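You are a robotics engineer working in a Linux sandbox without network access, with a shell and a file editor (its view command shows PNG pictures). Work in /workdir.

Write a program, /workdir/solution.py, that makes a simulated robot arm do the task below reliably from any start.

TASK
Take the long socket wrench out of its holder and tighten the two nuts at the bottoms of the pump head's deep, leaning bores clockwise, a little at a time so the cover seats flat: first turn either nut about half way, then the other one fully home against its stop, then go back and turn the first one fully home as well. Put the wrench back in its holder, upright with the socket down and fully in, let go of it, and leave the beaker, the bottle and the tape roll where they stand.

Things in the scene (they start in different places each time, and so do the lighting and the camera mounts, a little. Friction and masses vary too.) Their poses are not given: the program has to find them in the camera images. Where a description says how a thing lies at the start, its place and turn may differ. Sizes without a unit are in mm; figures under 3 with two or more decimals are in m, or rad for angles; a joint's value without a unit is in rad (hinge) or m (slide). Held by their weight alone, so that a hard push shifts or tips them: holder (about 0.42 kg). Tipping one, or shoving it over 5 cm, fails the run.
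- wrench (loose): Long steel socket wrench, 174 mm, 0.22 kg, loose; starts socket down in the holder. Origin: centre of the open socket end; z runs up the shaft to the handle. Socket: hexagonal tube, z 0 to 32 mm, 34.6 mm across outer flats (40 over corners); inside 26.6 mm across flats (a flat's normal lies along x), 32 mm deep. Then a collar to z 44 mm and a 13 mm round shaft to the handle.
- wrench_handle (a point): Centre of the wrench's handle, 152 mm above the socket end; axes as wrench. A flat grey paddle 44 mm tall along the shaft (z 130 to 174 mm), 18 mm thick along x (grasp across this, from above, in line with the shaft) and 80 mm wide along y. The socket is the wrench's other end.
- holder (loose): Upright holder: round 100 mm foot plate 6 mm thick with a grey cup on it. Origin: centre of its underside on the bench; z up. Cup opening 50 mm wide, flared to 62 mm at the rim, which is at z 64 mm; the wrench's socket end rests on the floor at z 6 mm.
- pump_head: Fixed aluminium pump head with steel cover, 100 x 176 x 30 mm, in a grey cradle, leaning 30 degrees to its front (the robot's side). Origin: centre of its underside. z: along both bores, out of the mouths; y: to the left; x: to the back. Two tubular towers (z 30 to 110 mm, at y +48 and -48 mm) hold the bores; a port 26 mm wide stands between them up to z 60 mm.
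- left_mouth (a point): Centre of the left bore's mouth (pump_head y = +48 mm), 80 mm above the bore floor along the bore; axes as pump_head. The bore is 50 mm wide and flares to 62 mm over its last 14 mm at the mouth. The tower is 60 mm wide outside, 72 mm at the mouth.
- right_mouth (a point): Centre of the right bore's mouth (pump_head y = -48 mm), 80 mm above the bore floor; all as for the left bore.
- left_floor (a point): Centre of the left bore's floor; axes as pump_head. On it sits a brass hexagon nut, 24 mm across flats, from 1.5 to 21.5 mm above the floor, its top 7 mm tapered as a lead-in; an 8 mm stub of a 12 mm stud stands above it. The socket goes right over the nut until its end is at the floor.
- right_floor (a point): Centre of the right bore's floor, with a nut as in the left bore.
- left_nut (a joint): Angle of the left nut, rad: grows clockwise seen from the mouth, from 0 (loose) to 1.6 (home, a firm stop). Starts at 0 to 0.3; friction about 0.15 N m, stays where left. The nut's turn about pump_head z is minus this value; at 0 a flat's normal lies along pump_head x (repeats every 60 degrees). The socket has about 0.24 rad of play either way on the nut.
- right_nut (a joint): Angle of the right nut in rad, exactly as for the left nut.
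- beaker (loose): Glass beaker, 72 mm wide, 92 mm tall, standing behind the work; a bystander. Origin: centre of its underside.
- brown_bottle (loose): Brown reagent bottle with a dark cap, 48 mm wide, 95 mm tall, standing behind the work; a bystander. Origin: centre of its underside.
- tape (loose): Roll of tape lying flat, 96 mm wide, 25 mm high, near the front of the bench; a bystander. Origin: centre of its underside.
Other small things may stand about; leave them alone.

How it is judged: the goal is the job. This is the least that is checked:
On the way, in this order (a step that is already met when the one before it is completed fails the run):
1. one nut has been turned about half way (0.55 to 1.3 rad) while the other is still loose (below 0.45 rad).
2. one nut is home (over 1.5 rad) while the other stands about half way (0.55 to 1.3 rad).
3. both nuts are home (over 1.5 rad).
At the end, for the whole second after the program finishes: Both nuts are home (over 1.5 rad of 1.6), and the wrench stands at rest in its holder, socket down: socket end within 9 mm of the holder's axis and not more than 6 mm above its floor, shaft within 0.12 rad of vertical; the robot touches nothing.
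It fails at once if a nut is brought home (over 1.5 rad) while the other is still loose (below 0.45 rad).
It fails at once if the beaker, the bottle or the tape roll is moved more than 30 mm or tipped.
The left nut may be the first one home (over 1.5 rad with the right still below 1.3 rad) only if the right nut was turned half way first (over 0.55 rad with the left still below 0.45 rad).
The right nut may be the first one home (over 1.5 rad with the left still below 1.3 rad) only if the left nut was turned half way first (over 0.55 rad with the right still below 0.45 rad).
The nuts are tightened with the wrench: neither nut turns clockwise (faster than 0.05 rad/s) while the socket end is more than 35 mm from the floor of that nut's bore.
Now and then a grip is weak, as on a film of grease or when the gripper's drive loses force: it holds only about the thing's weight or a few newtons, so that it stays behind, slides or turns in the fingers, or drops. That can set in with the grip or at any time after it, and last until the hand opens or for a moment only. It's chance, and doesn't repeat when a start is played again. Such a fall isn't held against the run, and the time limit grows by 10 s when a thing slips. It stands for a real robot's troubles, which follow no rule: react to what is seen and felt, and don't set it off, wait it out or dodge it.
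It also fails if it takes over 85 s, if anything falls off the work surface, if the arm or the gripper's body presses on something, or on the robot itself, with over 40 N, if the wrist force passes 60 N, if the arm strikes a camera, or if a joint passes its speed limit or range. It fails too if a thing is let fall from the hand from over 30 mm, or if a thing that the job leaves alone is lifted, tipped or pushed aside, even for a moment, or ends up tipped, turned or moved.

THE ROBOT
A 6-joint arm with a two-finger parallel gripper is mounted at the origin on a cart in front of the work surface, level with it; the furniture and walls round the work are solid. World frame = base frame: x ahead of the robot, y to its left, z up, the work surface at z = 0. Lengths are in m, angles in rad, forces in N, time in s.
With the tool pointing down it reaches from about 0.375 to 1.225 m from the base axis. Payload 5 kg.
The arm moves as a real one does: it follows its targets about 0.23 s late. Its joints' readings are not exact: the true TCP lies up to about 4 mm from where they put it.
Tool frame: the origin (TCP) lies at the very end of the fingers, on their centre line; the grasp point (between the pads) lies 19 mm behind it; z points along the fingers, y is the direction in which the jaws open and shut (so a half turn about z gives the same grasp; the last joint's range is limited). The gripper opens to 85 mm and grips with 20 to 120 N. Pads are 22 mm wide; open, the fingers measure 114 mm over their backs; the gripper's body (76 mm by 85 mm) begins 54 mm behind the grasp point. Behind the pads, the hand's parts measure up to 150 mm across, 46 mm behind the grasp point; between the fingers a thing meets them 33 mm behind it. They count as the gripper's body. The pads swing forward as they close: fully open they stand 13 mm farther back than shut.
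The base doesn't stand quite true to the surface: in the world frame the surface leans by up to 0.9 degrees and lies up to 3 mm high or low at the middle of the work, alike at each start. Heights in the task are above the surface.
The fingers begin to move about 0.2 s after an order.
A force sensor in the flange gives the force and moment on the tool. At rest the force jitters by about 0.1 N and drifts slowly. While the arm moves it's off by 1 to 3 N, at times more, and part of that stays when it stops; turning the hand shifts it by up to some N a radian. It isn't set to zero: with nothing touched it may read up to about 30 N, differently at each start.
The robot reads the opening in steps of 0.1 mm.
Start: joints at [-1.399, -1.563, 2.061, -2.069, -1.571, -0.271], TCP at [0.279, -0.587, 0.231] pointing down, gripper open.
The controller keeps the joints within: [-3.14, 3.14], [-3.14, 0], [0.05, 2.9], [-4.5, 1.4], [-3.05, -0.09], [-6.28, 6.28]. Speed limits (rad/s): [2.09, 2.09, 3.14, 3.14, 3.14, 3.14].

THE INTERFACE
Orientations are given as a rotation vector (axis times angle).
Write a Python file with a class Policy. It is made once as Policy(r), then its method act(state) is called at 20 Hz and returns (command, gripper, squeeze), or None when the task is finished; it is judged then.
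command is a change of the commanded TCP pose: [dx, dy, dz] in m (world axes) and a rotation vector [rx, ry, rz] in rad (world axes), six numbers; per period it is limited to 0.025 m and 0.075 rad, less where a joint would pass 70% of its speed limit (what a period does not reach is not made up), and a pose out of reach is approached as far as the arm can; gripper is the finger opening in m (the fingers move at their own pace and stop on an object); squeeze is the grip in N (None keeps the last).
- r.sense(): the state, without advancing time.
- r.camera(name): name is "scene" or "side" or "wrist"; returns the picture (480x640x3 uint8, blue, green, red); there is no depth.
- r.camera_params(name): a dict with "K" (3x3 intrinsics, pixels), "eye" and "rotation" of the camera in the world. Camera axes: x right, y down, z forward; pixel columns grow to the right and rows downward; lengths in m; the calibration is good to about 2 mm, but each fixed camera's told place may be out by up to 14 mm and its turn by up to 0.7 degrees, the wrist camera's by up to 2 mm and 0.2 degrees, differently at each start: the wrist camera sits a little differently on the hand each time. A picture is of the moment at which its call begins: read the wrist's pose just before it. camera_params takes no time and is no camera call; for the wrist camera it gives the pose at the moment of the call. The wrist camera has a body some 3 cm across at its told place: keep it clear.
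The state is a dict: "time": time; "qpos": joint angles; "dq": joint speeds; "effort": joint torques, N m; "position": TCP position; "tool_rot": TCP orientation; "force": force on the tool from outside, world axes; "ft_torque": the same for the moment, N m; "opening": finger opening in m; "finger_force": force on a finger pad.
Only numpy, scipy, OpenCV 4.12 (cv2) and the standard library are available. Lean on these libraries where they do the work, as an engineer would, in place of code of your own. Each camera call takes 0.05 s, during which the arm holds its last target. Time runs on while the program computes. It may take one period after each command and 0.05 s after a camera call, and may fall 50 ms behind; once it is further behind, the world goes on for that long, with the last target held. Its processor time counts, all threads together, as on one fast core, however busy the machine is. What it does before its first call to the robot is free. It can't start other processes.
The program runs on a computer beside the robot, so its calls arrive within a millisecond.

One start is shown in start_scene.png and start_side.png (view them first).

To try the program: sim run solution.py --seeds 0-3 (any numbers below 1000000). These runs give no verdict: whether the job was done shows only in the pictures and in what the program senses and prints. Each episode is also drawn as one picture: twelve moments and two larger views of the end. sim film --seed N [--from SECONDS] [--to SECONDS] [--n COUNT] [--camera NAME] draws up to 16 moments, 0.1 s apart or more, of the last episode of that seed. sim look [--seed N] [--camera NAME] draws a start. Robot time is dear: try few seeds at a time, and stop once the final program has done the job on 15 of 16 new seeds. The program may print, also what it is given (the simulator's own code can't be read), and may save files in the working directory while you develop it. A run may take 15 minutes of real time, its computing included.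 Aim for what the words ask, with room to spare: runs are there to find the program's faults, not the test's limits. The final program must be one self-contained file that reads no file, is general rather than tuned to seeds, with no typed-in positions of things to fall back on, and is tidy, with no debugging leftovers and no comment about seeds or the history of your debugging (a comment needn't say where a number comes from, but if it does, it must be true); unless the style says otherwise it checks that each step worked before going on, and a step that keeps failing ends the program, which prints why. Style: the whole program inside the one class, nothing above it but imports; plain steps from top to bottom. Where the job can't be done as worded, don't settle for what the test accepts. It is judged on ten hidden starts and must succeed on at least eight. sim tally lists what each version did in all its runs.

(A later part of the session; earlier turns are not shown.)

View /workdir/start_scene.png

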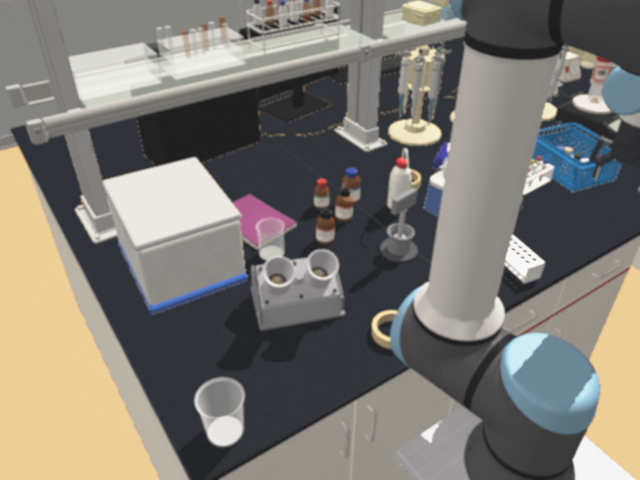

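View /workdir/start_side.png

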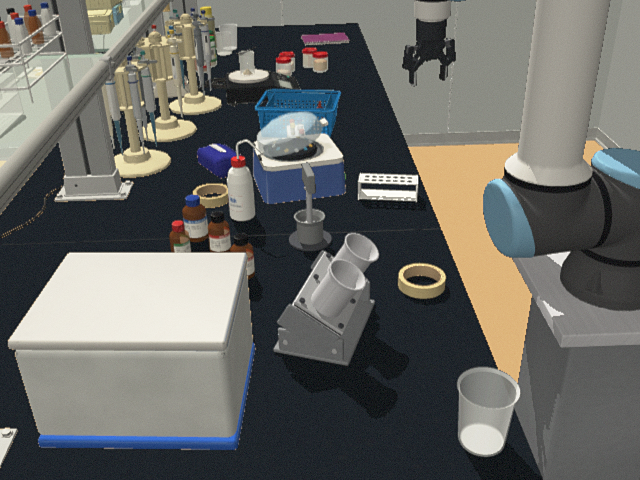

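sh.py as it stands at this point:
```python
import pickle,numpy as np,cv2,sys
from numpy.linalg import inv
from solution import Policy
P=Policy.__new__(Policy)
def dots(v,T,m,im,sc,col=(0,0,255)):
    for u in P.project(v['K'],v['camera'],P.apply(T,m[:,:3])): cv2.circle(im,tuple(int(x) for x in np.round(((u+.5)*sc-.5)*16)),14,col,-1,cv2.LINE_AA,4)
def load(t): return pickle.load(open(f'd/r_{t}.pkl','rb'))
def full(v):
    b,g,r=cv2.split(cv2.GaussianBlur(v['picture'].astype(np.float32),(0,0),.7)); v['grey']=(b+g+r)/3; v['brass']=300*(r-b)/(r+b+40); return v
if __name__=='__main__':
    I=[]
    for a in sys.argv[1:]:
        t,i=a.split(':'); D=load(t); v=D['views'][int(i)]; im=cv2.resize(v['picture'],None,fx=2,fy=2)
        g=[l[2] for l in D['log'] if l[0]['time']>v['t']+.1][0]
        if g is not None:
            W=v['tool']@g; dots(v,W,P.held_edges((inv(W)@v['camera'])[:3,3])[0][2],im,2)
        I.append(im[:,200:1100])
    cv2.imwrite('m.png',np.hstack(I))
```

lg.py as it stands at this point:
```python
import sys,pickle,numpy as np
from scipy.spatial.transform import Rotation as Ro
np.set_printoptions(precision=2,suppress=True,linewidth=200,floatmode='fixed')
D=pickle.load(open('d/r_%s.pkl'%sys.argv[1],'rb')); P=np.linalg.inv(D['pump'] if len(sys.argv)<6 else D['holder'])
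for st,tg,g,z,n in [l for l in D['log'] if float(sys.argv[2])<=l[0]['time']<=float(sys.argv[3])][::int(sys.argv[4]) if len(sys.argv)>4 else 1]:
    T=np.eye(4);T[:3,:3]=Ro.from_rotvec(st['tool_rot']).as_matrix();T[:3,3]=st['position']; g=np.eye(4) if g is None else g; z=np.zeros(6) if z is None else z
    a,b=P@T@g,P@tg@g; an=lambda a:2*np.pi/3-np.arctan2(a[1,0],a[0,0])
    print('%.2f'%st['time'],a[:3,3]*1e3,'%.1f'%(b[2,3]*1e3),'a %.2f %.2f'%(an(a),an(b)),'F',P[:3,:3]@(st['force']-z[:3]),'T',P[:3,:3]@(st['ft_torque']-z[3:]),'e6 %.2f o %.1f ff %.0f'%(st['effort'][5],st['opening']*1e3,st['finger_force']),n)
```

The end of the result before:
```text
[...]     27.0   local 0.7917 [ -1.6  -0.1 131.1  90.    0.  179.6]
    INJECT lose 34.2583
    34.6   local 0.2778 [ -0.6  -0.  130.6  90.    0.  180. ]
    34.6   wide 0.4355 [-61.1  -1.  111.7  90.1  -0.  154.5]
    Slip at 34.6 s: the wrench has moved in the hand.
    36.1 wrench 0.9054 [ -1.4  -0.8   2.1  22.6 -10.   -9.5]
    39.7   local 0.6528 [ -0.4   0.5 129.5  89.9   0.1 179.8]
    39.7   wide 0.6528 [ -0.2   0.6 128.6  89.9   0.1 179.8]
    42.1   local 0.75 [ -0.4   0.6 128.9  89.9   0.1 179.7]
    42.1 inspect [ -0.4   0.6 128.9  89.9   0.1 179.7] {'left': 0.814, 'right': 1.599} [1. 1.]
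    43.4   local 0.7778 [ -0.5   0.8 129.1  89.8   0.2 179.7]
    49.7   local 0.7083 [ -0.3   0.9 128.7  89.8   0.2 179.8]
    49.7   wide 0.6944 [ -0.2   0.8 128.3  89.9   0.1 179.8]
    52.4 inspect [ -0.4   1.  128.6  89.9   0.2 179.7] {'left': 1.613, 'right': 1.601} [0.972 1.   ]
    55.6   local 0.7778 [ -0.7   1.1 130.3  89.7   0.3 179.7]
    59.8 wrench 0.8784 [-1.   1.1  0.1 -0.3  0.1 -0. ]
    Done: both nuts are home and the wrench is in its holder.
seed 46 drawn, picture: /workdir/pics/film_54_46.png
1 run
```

```bash
cd /workdir; sim run solution.py --seeds 200-215 | sed 's/(forces.*limit)//' | grep -v printed
```

```text
seed 200: ran (58.18 s, 2.17 s of it while the program computed)
  peaks : {'wrist_N': 11.74, 'joint_speed': 0.64}
    Nuts: left 0.82 rad, right 0.27 rad.
    Nuts: left 0.82 rad, right 1.62 rad.
    Nuts: left 1.60 rad, right 1.61 rad.
    Done: both nuts are home and the wrench is in its holder.
seed 201: ran (62.72 s, 0.92 s of it while the program computed)
  peaks : {'wrist_N': 9.71, 'joint_speed': 0.64}
    Slip at 12.8 s: the fingers have lost their force.
    Nuts: left 0.82 rad, right 0.01 rad.
    Nuts: left 0.82 rad, right 1.61 rad.
    Nuts: left 1.61 rad, right 1.60 rad.
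    Done: both nuts are home and the wrench is in its holder.
seed 202: ran (58.81 s, 0.61 s of it while the program computed)
  peaks : {'wrist_N': 9.97, 'joint_speed': 0.64}
    Nuts: left 0.83 rad, right 0.10 rad.
    Nuts: left 0.83 rad, right 1.60 rad.
    Nuts: left 1.60 rad, right 1.60 rad.
    Done: both nuts are home and the wrench is in its holder.
seed 203: ran (56.68 s, 1.48 s of it while the program computed)
  peaks : {'wrist_N': 9.59, 'joint_speed': 0.64}
    Nuts: left 0.84 rad, right 0.26 rad.
    Nuts: left 0.84 rad, right 1.60 rad.
    Nuts: left 1.60 rad, right 1.61 rad.
    Done: both nuts are home and the wrench is in its holder.
seed 204: ran (56.39 s, 0.79 s of it while the program computed)
  peaks : {'wrist_N': 12.41, 'joint_speed': 0.64}
    Nuts: left 0.86 rad, right 0.06 rad.
    Nuts: left 0.86 rad, right 1.60 rad.
    Nuts: left 1.58 rad, right 1.61 rad.
    Done: both nuts are home and the wrench is in its holder.
seed 205: ran (57.28 s, 0.83 s of it while the program computed)
  peaks : {'wrist_N': 13.26, 'joint_speed': 0.64}
    Nuts: left 0.84 rad, right 0.24 rad.
    Nuts: left 0.84 rad, right 1.59 rad.
    Nuts: left 1.61 rad, right 1.60 rad.
    Done: both nuts are home and the wrench is in its holder.
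seed 206: ran (83.02 s, 1.02 s of it while the program computed)
  peaks : {'wrist_N': 12.7, 'joint_speed': 0.64}
    Slip at 13.1 s: the fingers have lost their force.
    Slip at 20.7 s: the fingers have lost their force.
    Slip at 29.5 s: the fingers have lost their force.
    Nuts: left 0.83 rad, right 0.03 rad.
    Nuts: left 0.83 rad, right 1.60 rad.
    Nuts: left 1.60 rad, right 1.60 rad.
    Done: both nuts are home and the wrench is in its holder.
seed 207: ran (68.91 s, 0.96 s of it while the program computed)
  peaks : {'wrist_N': 8.95, 'joint_speed': 0.64}
    Slip at 14.9 s: the fingers have lost their force.
    Nuts: left 0.83 rad, right 0.17 rad.
    Nuts: left 0.83 rad, right 1.60 rad.
    Nuts: left 1.61 rad, right 1.61 rad.
    Done: both nuts are home and the wrench is in its holder.
seed 208: ran (58.5 s, 0.6 s of it while the program computed)
  peaks : {'wrist_N': 9.72, 'joint_speed': 0.64}
    Nuts: left 0.84 rad, right 0.16 rad.
    Nuts: left 0.84 rad, right 1.60 rad.
    Nuts: left 1.60 rad, right 1.60 rad.
    Done: both nuts are home and the wrench is in its holder.
seed 209: ran (58.12 s, 1.02 s of it while the program computed)
  peaks : {'wrist_N': 8.6, 'joint_speed': 0.64}
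    Nuts: left 0.84 rad, right 0.21 rad.
    Nuts: left 0.83 rad, right 1.60 rad.
    Nuts: left 1.60 rad, right 1.59 rad.
    Done: both nuts are home and the wrench is in its holder.
seed 210: ran (62.18 s, 1.08 s of it while the program computed)
  peaks : {'wrist_N': 14.3, 'joint_speed': 0.64}
    Slip at 12.5 s: the fingers have lost their force.
    Nuts: left 0.83 rad, right 0.00 rad.
    Nuts: left 0.83 rad, right 1.60 rad.
    Nuts: left 1.61 rad, right 1.60 rad.
    Done: both nuts are home and the wrench is in its holder.
seed 211: ran (56.65 s, 0.95 s of it while the program computed)
  peaks : {'wrist_N': 9.72, 'joint_speed': 0.64}
    Nuts: left 0.82 rad, right 0.20 rad.
    Nuts: left 0.83 rad, right 1.60 rad.
    Nuts: left 1.60 rad, right 1.60 rad.
    Done: both nuts are home and the wrench is in its holder.
seed 212: ran (66.11 s, 1.41 s of it while the program computed)
  peaks : {'wrist_N': 10.4, 'joint_speed': 0.64}
    Slip at 13.5 s: the fingers have lost their force.
    Nuts: left 0.84 rad, right 0.16 rad.
    Nuts: left 0.83 rad, right 1.60 rad.
    Nuts: left 1.61 rad, right 1.60 rad.
    Done: both nuts are home and the wrench is in its holder.
seed 213: ran (74.37 s, 0.87 s of it while the program computed)
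  peaks : {'wrist_N': 10.06, 'joint_speed': 0.64}
    Slip at 14.5 s: the fingers have lost their force.
    Slip at 23.1 s: the fingers have lost their force.
    Nuts: left 0.84 rad, right 0.11 rad.
    Nuts: left 0.83 rad, right 1.60 rad.
    Nuts: left 1.60 rad, right 1.60 rad.
    Done: both nuts are home and the wrench is in its holder.
seed 214: ran (55.69 s, 1.14 s of it while the program computed)
  peaks : {'wrist_N': 15.95, 'joint_speed': 0.64}
    Nuts: left 0.86 rad, right 0.22 rad.
    Nuts: left 0.87 rad, right 1.58 rad.
    Nuts: left 1.58 rad, right 1.57 rad.
    Done: both nuts are home and the wrench is in its holder.
seed 215: ran (59.17 s, 1.52 s of it while the program computed)
  peaks : {'wrist_N': 11.1, 'joint_speed': 0.64}
    Nuts: left 0.84 rad, right 0.15 rad.
    Nuts: left 0.83 rad, right 1.60 rad.
    Nuts: left 1.60 rad, right 1.61 rad.
    Done: both nuts are home and the wrench is in its holder.
seed 200 drawn, picture: /workdir/pics/film_70_200.png
seed 201 drawn, picture: /workdir/pics/film_70_201.png
seed 202 drawn, picture: /workdir/pics/film_70_202.png
seed 203 drawn, picture: /workdir/pics/film_70_203.png
seed 204 drawn, picture: /workdir/pics/film_70_204.png
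seed 205 drawn, picture: /workdir/pics/film_70_205.png
seed 206 drawn, picture: /workdir/pics/film_70_206.png
seed 207 drawn, picture: /workdir/pics/film_70_207.png
seed 208 drawn, picture: /workdir/pics/film_70_208.png
seed 209 drawn, picture: /workdir/pics/film_70_209.png
seed 210 drawn, picture: /workdir/pics/film_70_210.png
seed 211 drawn, picture: /workdir/pics/film_70_211.png
seed 212 drawn, picture: /workdir/pics/film_70_212.png
seed 213 drawn, picture: /workdir/pics/film_70_213.png
seed 214 drawn, picture: /workdir/pics/film_70_214.png
seed 215 drawn, picture: /workdir/pics/film_70_215.png
16 run
```

```bash
cd /workdir; python3 -c "
import cv2,numpy as np
I=[cv2.resize(cv2.imread(f'pics/film_70_{s}.png')[675:,600:],(480,360),interpolation=cv2.INTER_AREA) for s in range(200,216)]
cv2.imwrite('m.png',np.vstack([np.hstack(I[i:i+4]) for i in range(0,16,4)]))"; cat noted.py devtail.py > dev.py; sim run dev.py --seeds 214 | grep -E "tag|pump fit|inspect|turned|lowered|Slip|Done"
```

View /workdir/m.png

```text
    tag 262906
    8.3 pump fit 0.7054 [492.2 264.  157.8  12.5 -30.6   0.6] [-0.5  1.  -0.  -0.   0.  -0. ] {'left': 0.311, 'right': 0.226}
    16.5 inspect [ -1.1  -0.  129.9  89.9   0.1 179.4] {'left': 0.265, 'right': 0.216} [0.944 0.972]
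    21.2 lowered -0.0003
    22.9 turned 1.15 1.139 -0.0201
    25.7 inspect [ -1.1  -0.1 130.4  89.9   0.1 179.5] {'left': 0.86, 'right': 0.214} [0.917 0.917]
    30.5 lowered -0.0004
    33.1 turned 1.97 1.9412 0.1347
    36.7 inspect [ -1.1  -0.1 130.4  89.9   0.1 179.5] {'left': 0.862, 'right': 1.571} [0.944 0.972]
    41.7 lowered -0.0008
    43.5 turned 1.97 1.9335 0.1147
    47.0 inspect [ -1.2  -0.1 130.6  89.9   0.1 179.5] {'left': 1.586, 'right': 1.558} [0.917 0.972]
    52.3 lowered 0.0028
    Done: both nuts are home and the wrench is in its holder.
```

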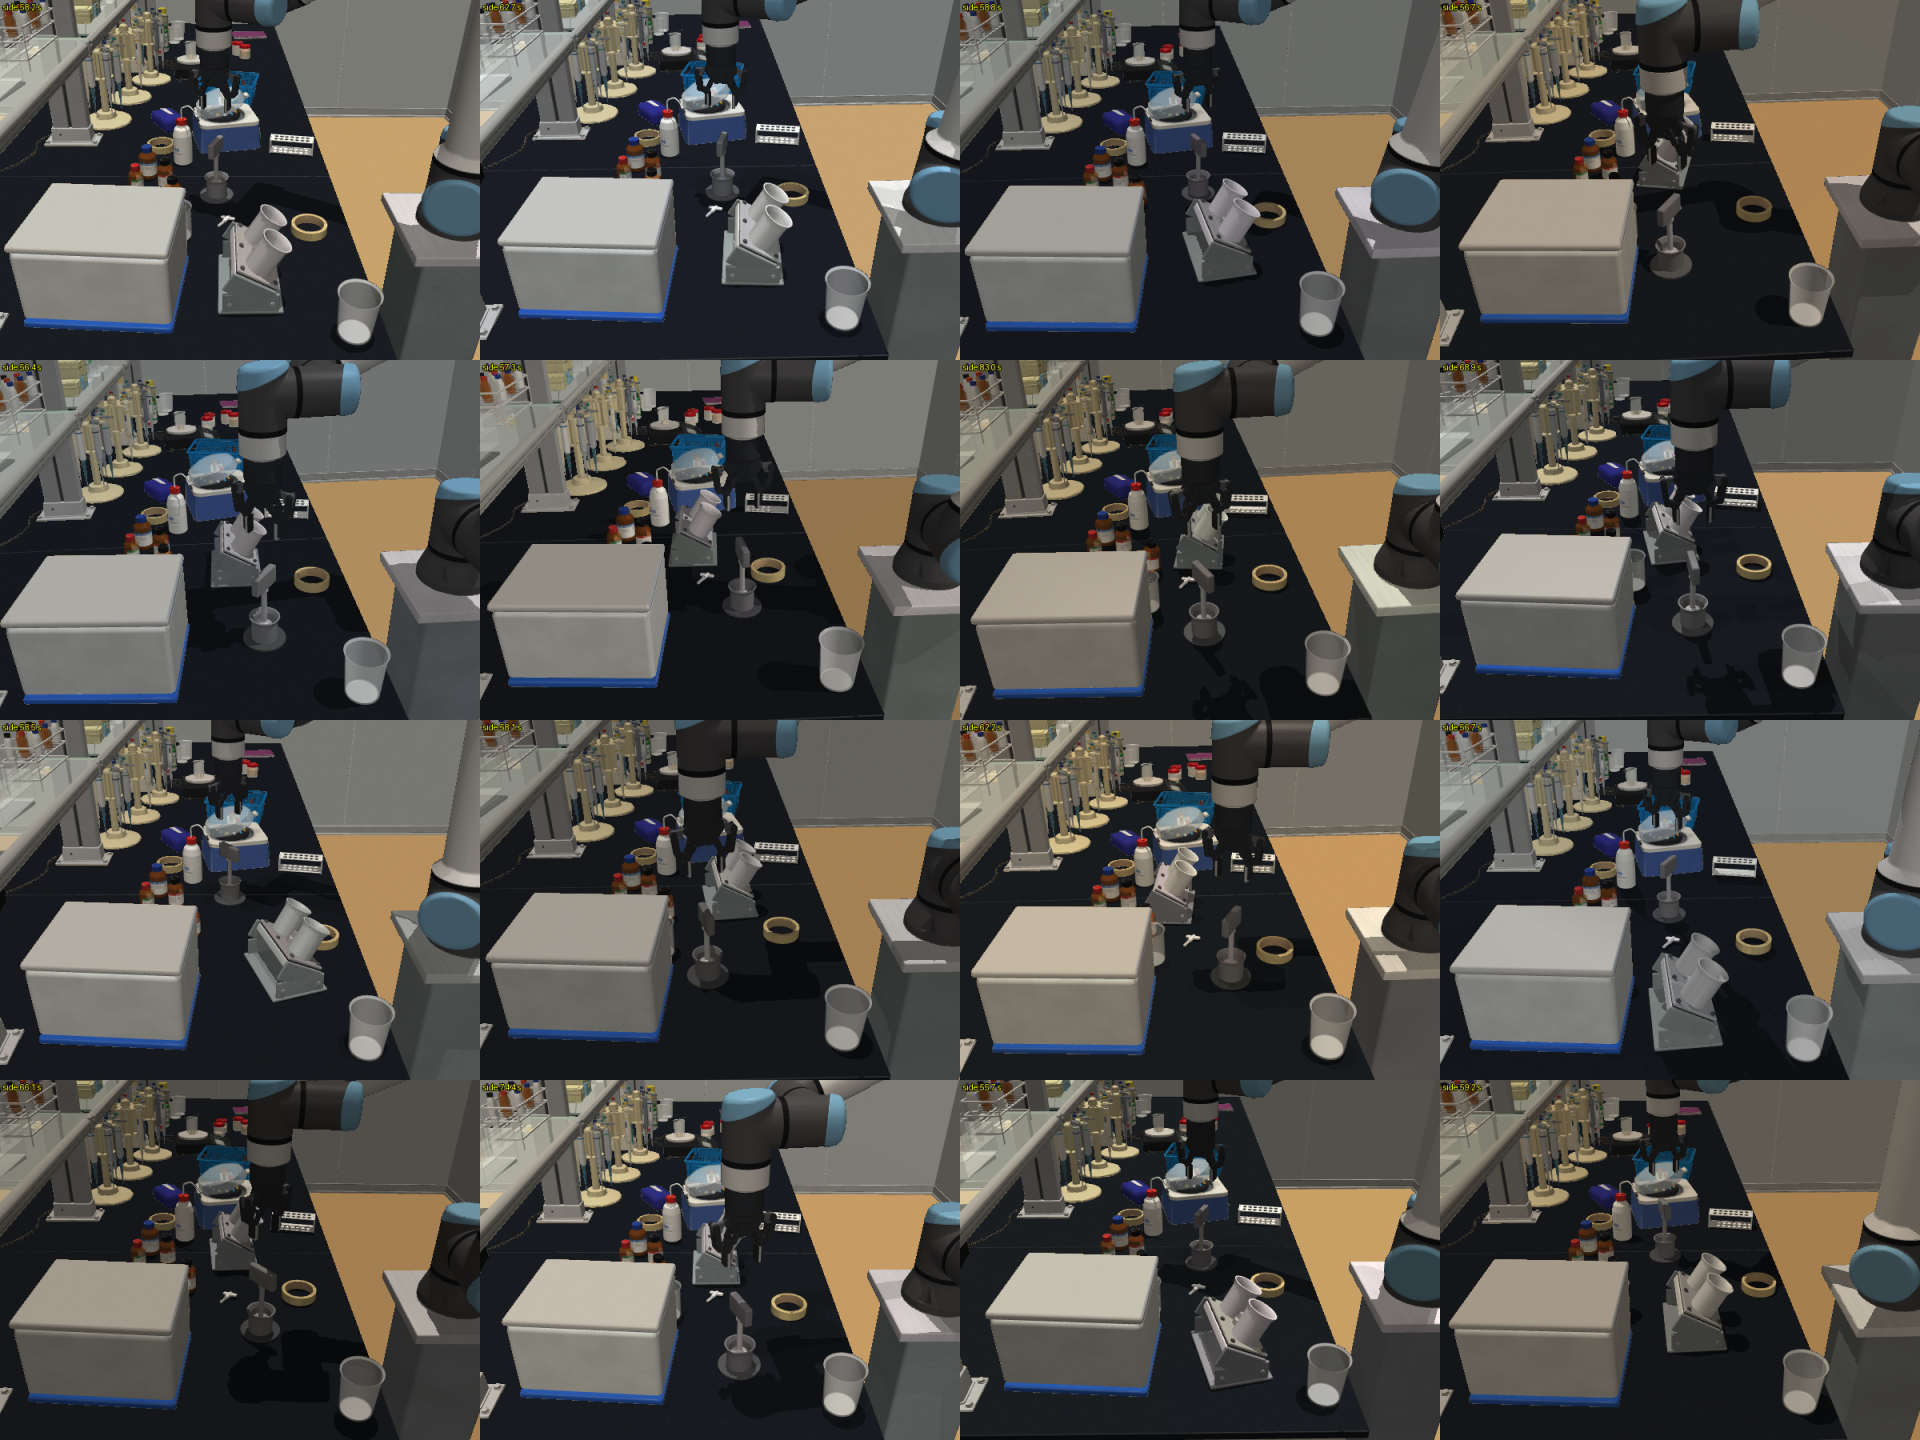

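```bash
cd /workdir; python3 - <<'E'
from sh import *
D=load('262906'); P.pump=D['pump']
v=full(min(D['views'],key=lambda v:abs(v['t']-47))); z=lambda a:cv2.resize(a[20:130,220:420],None,fx=7,fy=7,interpolation=cv2.INTER_CUBIC)
cv2.imwrite('m.png',np.vstack([z(v['picture']),z(cv2.cvtColor(np.clip(v['brass']*1.5+60,0,255).astype('u1'),cv2.COLOR_GRAY2BGR))]))
E
```

View /workdir/m.png

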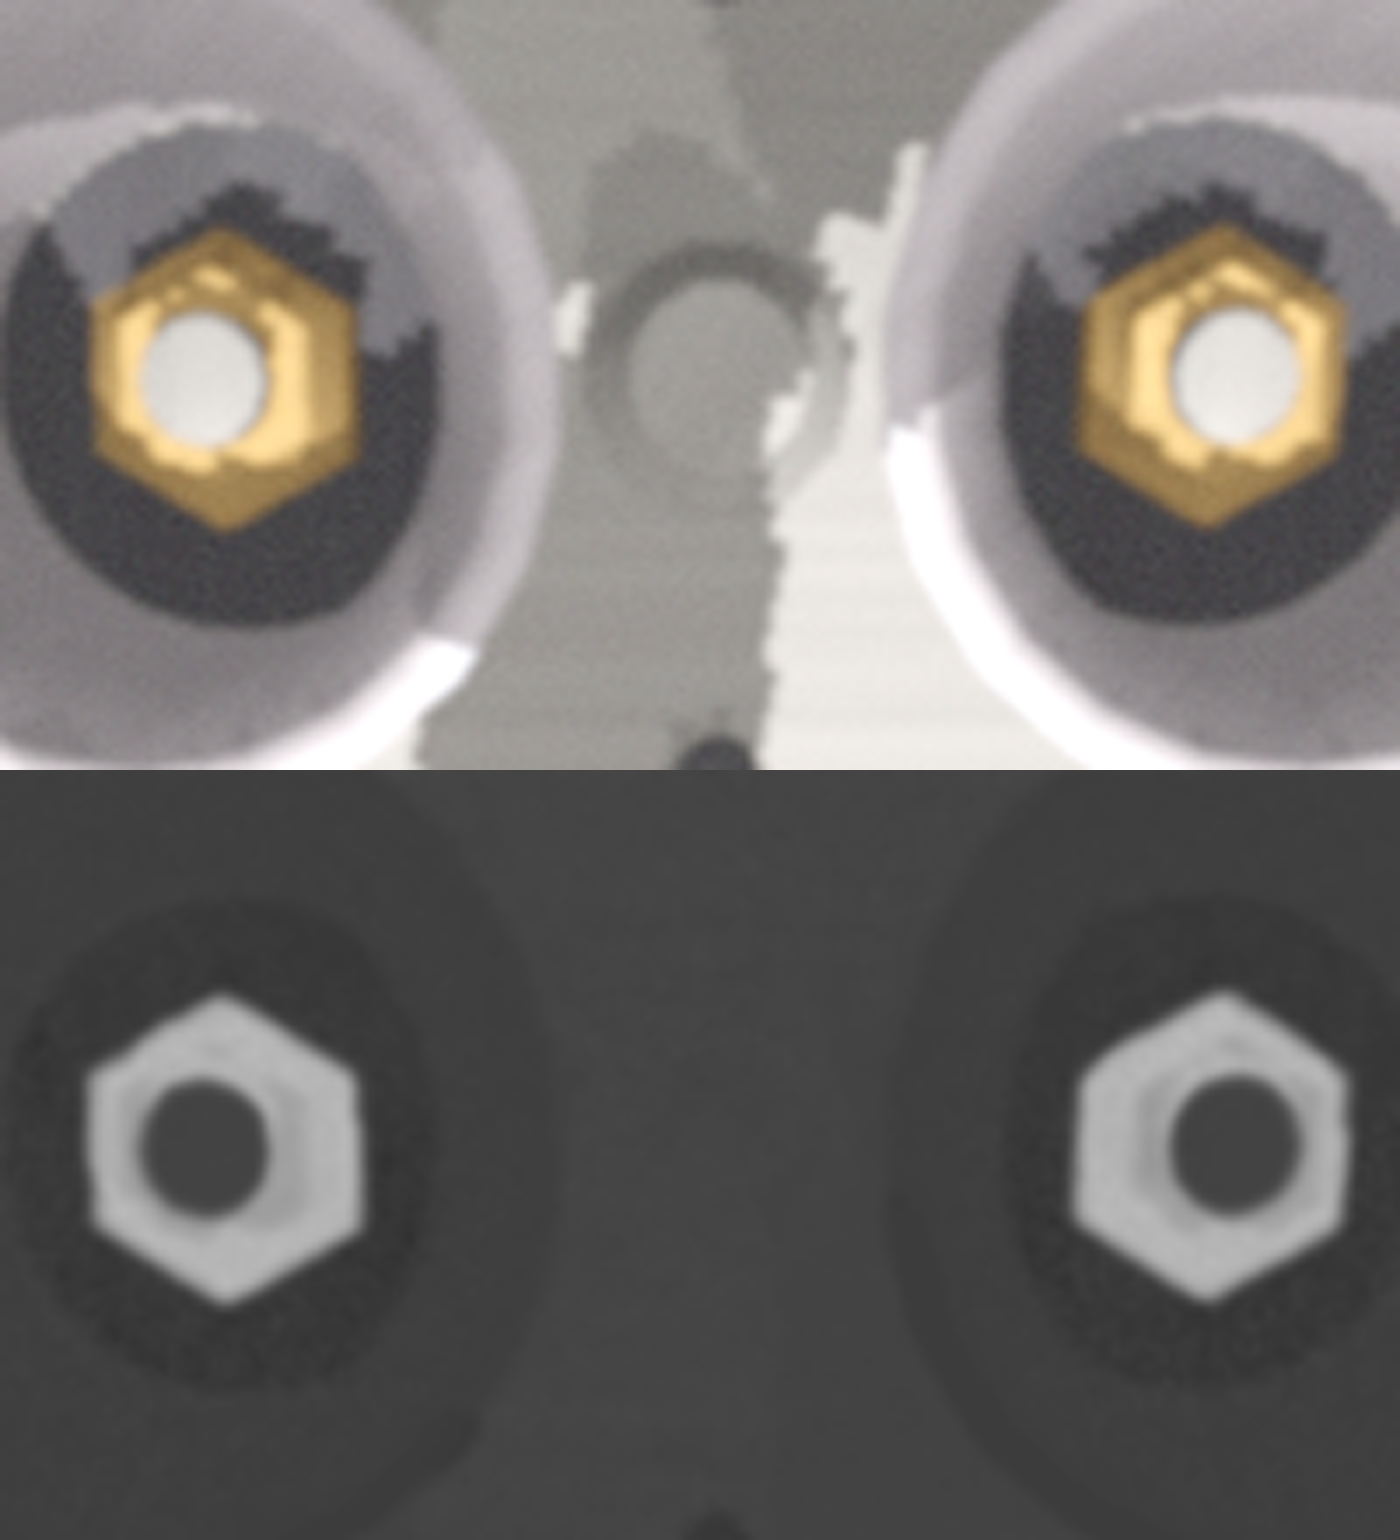

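```bash
cd /workdir; python3 lg.py 262906 31.0 34.3 | cut -c1-150 | awk 'NR>30||NR%4==0'
```

```text
31.18 [ -0.31 -47.96 -79.87] -79.7 a 0.35 0.55 F [ 0.48 -0.53  0.55] T [-0.01 -0.02  0.00] e6 0.95 o 16.9 ff 98 persist/tighten/turn
31.38 [ -0.28 -47.96 -79.85] -79.7 a 0.50 0.73 F [ 1.45 -0.62  0.57] T [-0.07 -0.08  0.15] e6 0.54 o 16.9 ff 98 persist/tighten/turn
31.57 [ -0.27 -48.02 -79.84] -79.7 a 0.67 0.91 F [ 1.74 -2.38 -0.39] T [-0.35 -0.07  0.20] e6 0.25 o 16.9 ff 98 persist/tighten/turn
31.77 [ -0.29 -48.07 -79.85] -79.7 a 0.85 1.09 F [ 3.58 -4.10 -0.58] T [-0.59  0.01  0.20] e6 0.18 o 16.9 ff 98 persist/tighten/turn
31.98 [ -0.31 -48.11 -79.85] -79.7 a 1.03 1.27 F [ 2.13 -5.98  0.68] T [-0.83  0.14  0.20] e6 0.17 o 16.9 ff 98 persist/tighten/turn
32.17 [ -0.35 -48.15 -79.86] -79.7 a 1.21 1.45 F [ 2.71 -7.47  2.11] T [-1.01  0.32  0.21] e6 0.17 o 16.9 ff 98 persist/tighten/turn
32.38 [ -0.39 -48.18 -79.87] -79.7 a 1.39 1.63 F [ 2.07 -8.34  2.27] T [-1.18  0.51  0.21] e6 0.16 o 16.9 ff 98 persist/tighten/turn
32.52 [ -0.42 -48.20 -79.87] -79.7 a 1.52 1.76 F [  1.80 -10.26   2.65] T [-1.26  0.69  0.21] e6 0.17 o 16.9 ff 98 persist/tighten/turn
32.58 [ -0.44 -48.20 -79.88] -79.7 a 1.57 1.81 F [  1.79 -10.04   2.99] T [-1.29  0.73  0.20] e6 0.17 o 16.9 ff 98 persist/tighten/turn
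32.62 [ -0.45 -48.20 -79.88] -79.7 a 1.61 1.85 F [ 1.76 -9.70  2.89] T [-1.31  0.78  0.21] e6 0.16 o 16.9 ff 98 persist/tighten/turn
32.67 [ -0.47 -48.20 -79.89] -79.7 a 1.66 1.88 F [  1.07 -10.09   3.15] T [-1.33  0.85  0.21] e6 0.14 o 16.9 ff 98 persist/tighten/turn
32.73 [ -0.48 -48.21 -79.89] -79.7 a 1.70 1.91 F [  1.25 -10.40   3.24] T [-1.34  0.90  0.21] e6 -0.03 o 16.9 ff 98 persist/tighten/turn
32.77 [ -0.49 -48.21 -79.89] -79.7 a 1.74 1.93 F [  1.38 -10.51   3.54] T [-1.36  0.94  0.21] e6 -0.45 o 16.9 ff 98 persist/tighten/turn
32.83 [ -0.51 -48.21 -79.89] -79.7 a 1.79 1.95 F [  0.51 -10.84   2.89] T [-1.38  1.00  0.21] e6 -0.76 o 16.9 ff 98 persist/tighten/turn
32.88 [ -0.51 -48.21 -79.89] -79.7 a 1.82 1.96 F [  0.61 -11.43   3.41] T [-1.37  1.05  0.21] e6 -0.92 o 16.9 ff 98 persist/tighten/turn
32.92 [ -0.53 -48.20 -79.90] -79.7 a 1.86 1.97 F [ -0.33 -11.67   4.58] T [-1.38  1.10  0.20] e6 -0.96 o 16.9 ff 98 persist/tighten/turn
32.98 [ -0.53 -48.20 -79.89] -79.7 a 1.88 1.97 F [ -1.35 -12.18   5.14] T [-1.38  1.13  0.20] e6 -0.96 o 16.9 ff 98 persist/tighten/turn
33.02 [ -0.54 -48.20 -79.90] -79.7 a 1.91 1.97 F [ -1.26 -12.01   4.59] T [-1.38  1.17  0.19] e6 -1.13 o 16.9 ff 98 persist/tighten/turn
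33.08 [ -0.57 -48.19 -79.91] -79.7 a 1.93 1.97 F [ -0.36 -11.42   1.88] T [-1.38  0.90  0.28] e6 -1.04 o 16.9 ff 98 persist/tighten/turn
33.12 [ -0.59 -48.18 -79.93] -79.7 a 1.94 1.95 F [  0.42 -12.06   1.92] T [-1.39  0.85  0.33] e6 -0.73 o 16.9 ff 98 persist/tighten/turn/carry/move
33.17 [ -0.60 -48.18 -79.94] -79.7 a 1.95 1.91 F [  0.37 -12.40   1.36] T [-1.39  0.86  0.30] e6 -0.61 o 16.9 ff 98 persist/tighten/turn/carry/move
33.23 [ -0.61 -48.19 -79.94] -79.7 a 1.96 1.85 F [  0.32 -12.42   1.04] T [-1.40  0.84  0.32] e6 -1.37 o 16.9 ff 98 persist/tighten/turn/carry/move
33.27 [ -0.61 -48.18 -79.94] -79.7 a 1.95 1.78 F [  0.61 -12.39   1.45] T [-1.37  0.86  0.17] e6 -2.70 o 16.9 ff 98 persist/tighten/turn/carry/move
33.33 [ -0.63 -48.16 -79.95] -79.7 a 1.94 1.74 F [  0.72 -12.18   1.47] T [-1.34  0.85  0.04] e6 -3.17 o 16.9 ff 98 persist/tighten/turn/carry/move
33.38 [ -0.65 -48.15 -79.95] -79.7 a 1.91 1.72 F [  0.25 -11.55   0.37] T [-1.33  0.73  0.03] e6 -2.41 o 16.9 ff 98 persist/tighten/turn/carry/move
33.42 [ -0.65 -48.15 -79.96] -79.7 a 1.88 1.72 F [  1.37 -11.39  -0.30] T [-1.28  0.63  0.02] e6 -0.95 o 16.9 ff 98 persist/tighten/turn/wait
33.48 [ -0.62 -48.15 -79.96] -79.7 a 1.84 1.72 F [  1.47 -10.94   0.67] T [-1.13  0.55  0.01] e6 0.95 o 16.9 ff 98 persist/tighten/turn/wait
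33.52 [ -0.57 -48.12 -79.94] -78.0 a 1.81 1.72 F [  2.06 -10.34   0.87] T [-0.96  0.41  0.02] e6 2.02 o 16.9 ff 98 persist/tighten/lift_out/carry/move
33.58 [ -0.51 -48.10 -79.92] -73.5 a 1.78 1.72 F [ 2.35 -9.93  0.33] T [-0.82  0.30  0.02] e6 1.89 o 16.9 ff 98 persist/tighten/lift_out/carry/move
33.62 [ -0.52 -48.07 -79.82] -67.1 a 1.76 1.72 F [ 2.43 -9.88 -0.50] T [-0.72  0.18  0.02] e6 1.46 o 16.9 ff 98 persist/tighten/lift_out/carry/move
33.67 [ -0.50 -48.12 -79.23] -59.8 a 1.75 1.72 F [ 3.24 -9.83 -1.08] T [-0.66  0.05  0.02] e6 1.02 o 16.9 ff 98 persist/tighten/lift_out/carry/move
33.73 [ -0.54 -48.07 -77.66] -52.4 a 1.74 1.72 F [ 3.45 -9.09 -1.05] T [-0.55  0.00  0.01] e6 0.68 o 16.9 ff 98 persist/tighten/lift_out/carry/move
33.77 [ -0.56 -48.06 -74.84] -46.0 a 1.73 1.72 F [ 2.79 -9.60 -0.64] T [-0.49 -0.00  0.01] e6 0.43 o 16.9 ff 98 persist/tighten/lift_out/carry/move
33.83 [ -0.51 -48.06 -70.77] -41.5 a 1.73 1.72 F [ 2.86 -8.36 -0.54] T [-0.43 -0.02  0.01] e6 0.27 o 16.9 ff 98 persist/tighten/lift_out/carry/move
33.88 [ -0.40 -48.06 -65.75] -39.8 a 1.73 1.72 F [ 2.36 -8.29 -0.67] T [-0.29 -0.04  0.01] e6 0.19 o 16.9 ff 98 persist/tighten/lift_out/carry/move
33.92 [ -0.23 -48.05 -60.26] -39.8 a 1.72 1.72 F [ 2.41 -8.52 -0.38] T [-0.25 -0.05  0.01] e6 0.17 o 16.9 ff 98 persist/tighten/lift_out/wait
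33.98 [ -0.05 -48.05 -54.94] -39.8 a 1.72 1.72 F [ 3.47 -9.20 -0.62] T [-0.24 -0.05  0.00] e6 0.17 o 16.9 ff 98 persist/tighten/lift_out/wait
34.02 [  0.09 -48.04 -50.43] -39.8 a 1.72 1.72 F [ 3.92 -8.04  1.69] T [-0.24 -0.06  0.00] e6 0.16 o 16.9 ff 98 persist/tighten/lift_out/wait
34.08 [  0.13 -48.03 -47.02] -39.8 a 1.72 1.72 F [ 3.28 -8.61  1.54] T [-0.24 -0.05  0.00] e6 0.13 o 16.9 ff 98 persist/tighten/lift_out/wait
34.12 [  0.10 -48.02 -44.62] -38.1 a 1.72 1.72 F [ 3.20 -8.41  0.42] T [-0.24 -0.05  0.00] e6 0.09 o 16.9 ff 98 persist/tighten/lift_out/carry/move
```

```bash
cd /workdir; mkdir -p dev && mv d p0.py p1.py p2*.py g.py v.py fit.py ft*.py f[123].py inj.py dev.py devtail.py noted.py clean.py sh.py t.py lg.py ev*.py R.npy o?.txt m*.png dev/; rm -rf __pycache__; ls; grep -nE "note|shares|pickle|open\(|seed" solution.py; wc -l solution.py; sim tally | tail -15
```

```text
dev
pics
solution.py
start_scene.png
start_side.png
636 solution.py
versions 1-8: 37 runs
version 9, f2.py: 1 runs, on seeds 41; peak wrist force 24 N, highest fall 7 mm, largest shift of a thing to be left alone 0 mm
version 10, f3.py: 1 runs, on seeds 43; peak wrist force 16 N, highest fall 0 mm, largest shift of a thing to be left alone 0 mm
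version 11, f1.py: 1 runs, on seeds 42; peak wrist force 38 N, highest fall 6 mm, largest shift of a thing to be left alone 0 mm
version 12, f3.py: 1 runs, on seeds 45; peak wrist force 16 N, highest fall 0 mm, largest shift of a thing to be left alone 0 mm
version 13, f1.py: 1 runs, on seeds 41; peak wrist force 19 N, highest fall 7 mm, largest shift of a thing to be left alone 0 mm
version 14, f2.py: 1 runs, on seeds 44; peak wrist force 11 N, highest fall 80 mm, largest shift of a thing to be left alone 0 mm
version 15, solution.py: 8 runs, on seeds 100-107; peak wrist force 13 N, highest fall 0 mm, largest shift of a thing to be left alone 0 mm
version 16, dev.py: 1 runs, on seeds 101; peak wrist force 8 N, highest fall 0 mm, largest shift of a thing to be left alone 0 mm
version 17, f2.py: 1 runs, on seeds 46; peak wrist force 14 N, highest fall 0 mm, largest shift of a thing to be left alone 0 mm
version 18, f1.py: 1 runs, on seeds 101; peak wrist force 14 N, highest fall 0 mm, largest shift of a thing to be left alone 0 mm
version 19, solution.py as it stands: 16 runs, on seeds 200-215; peak wrist force 16 N, highest fall 0 mm, largest shift of a thing to be left alone 0 mm
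version 20, dev.py: 1 runs, on seeds 214; peak wrist force 13 N, highest fall 0 mm, largest shift of a thing to be left alone 0 mm
```

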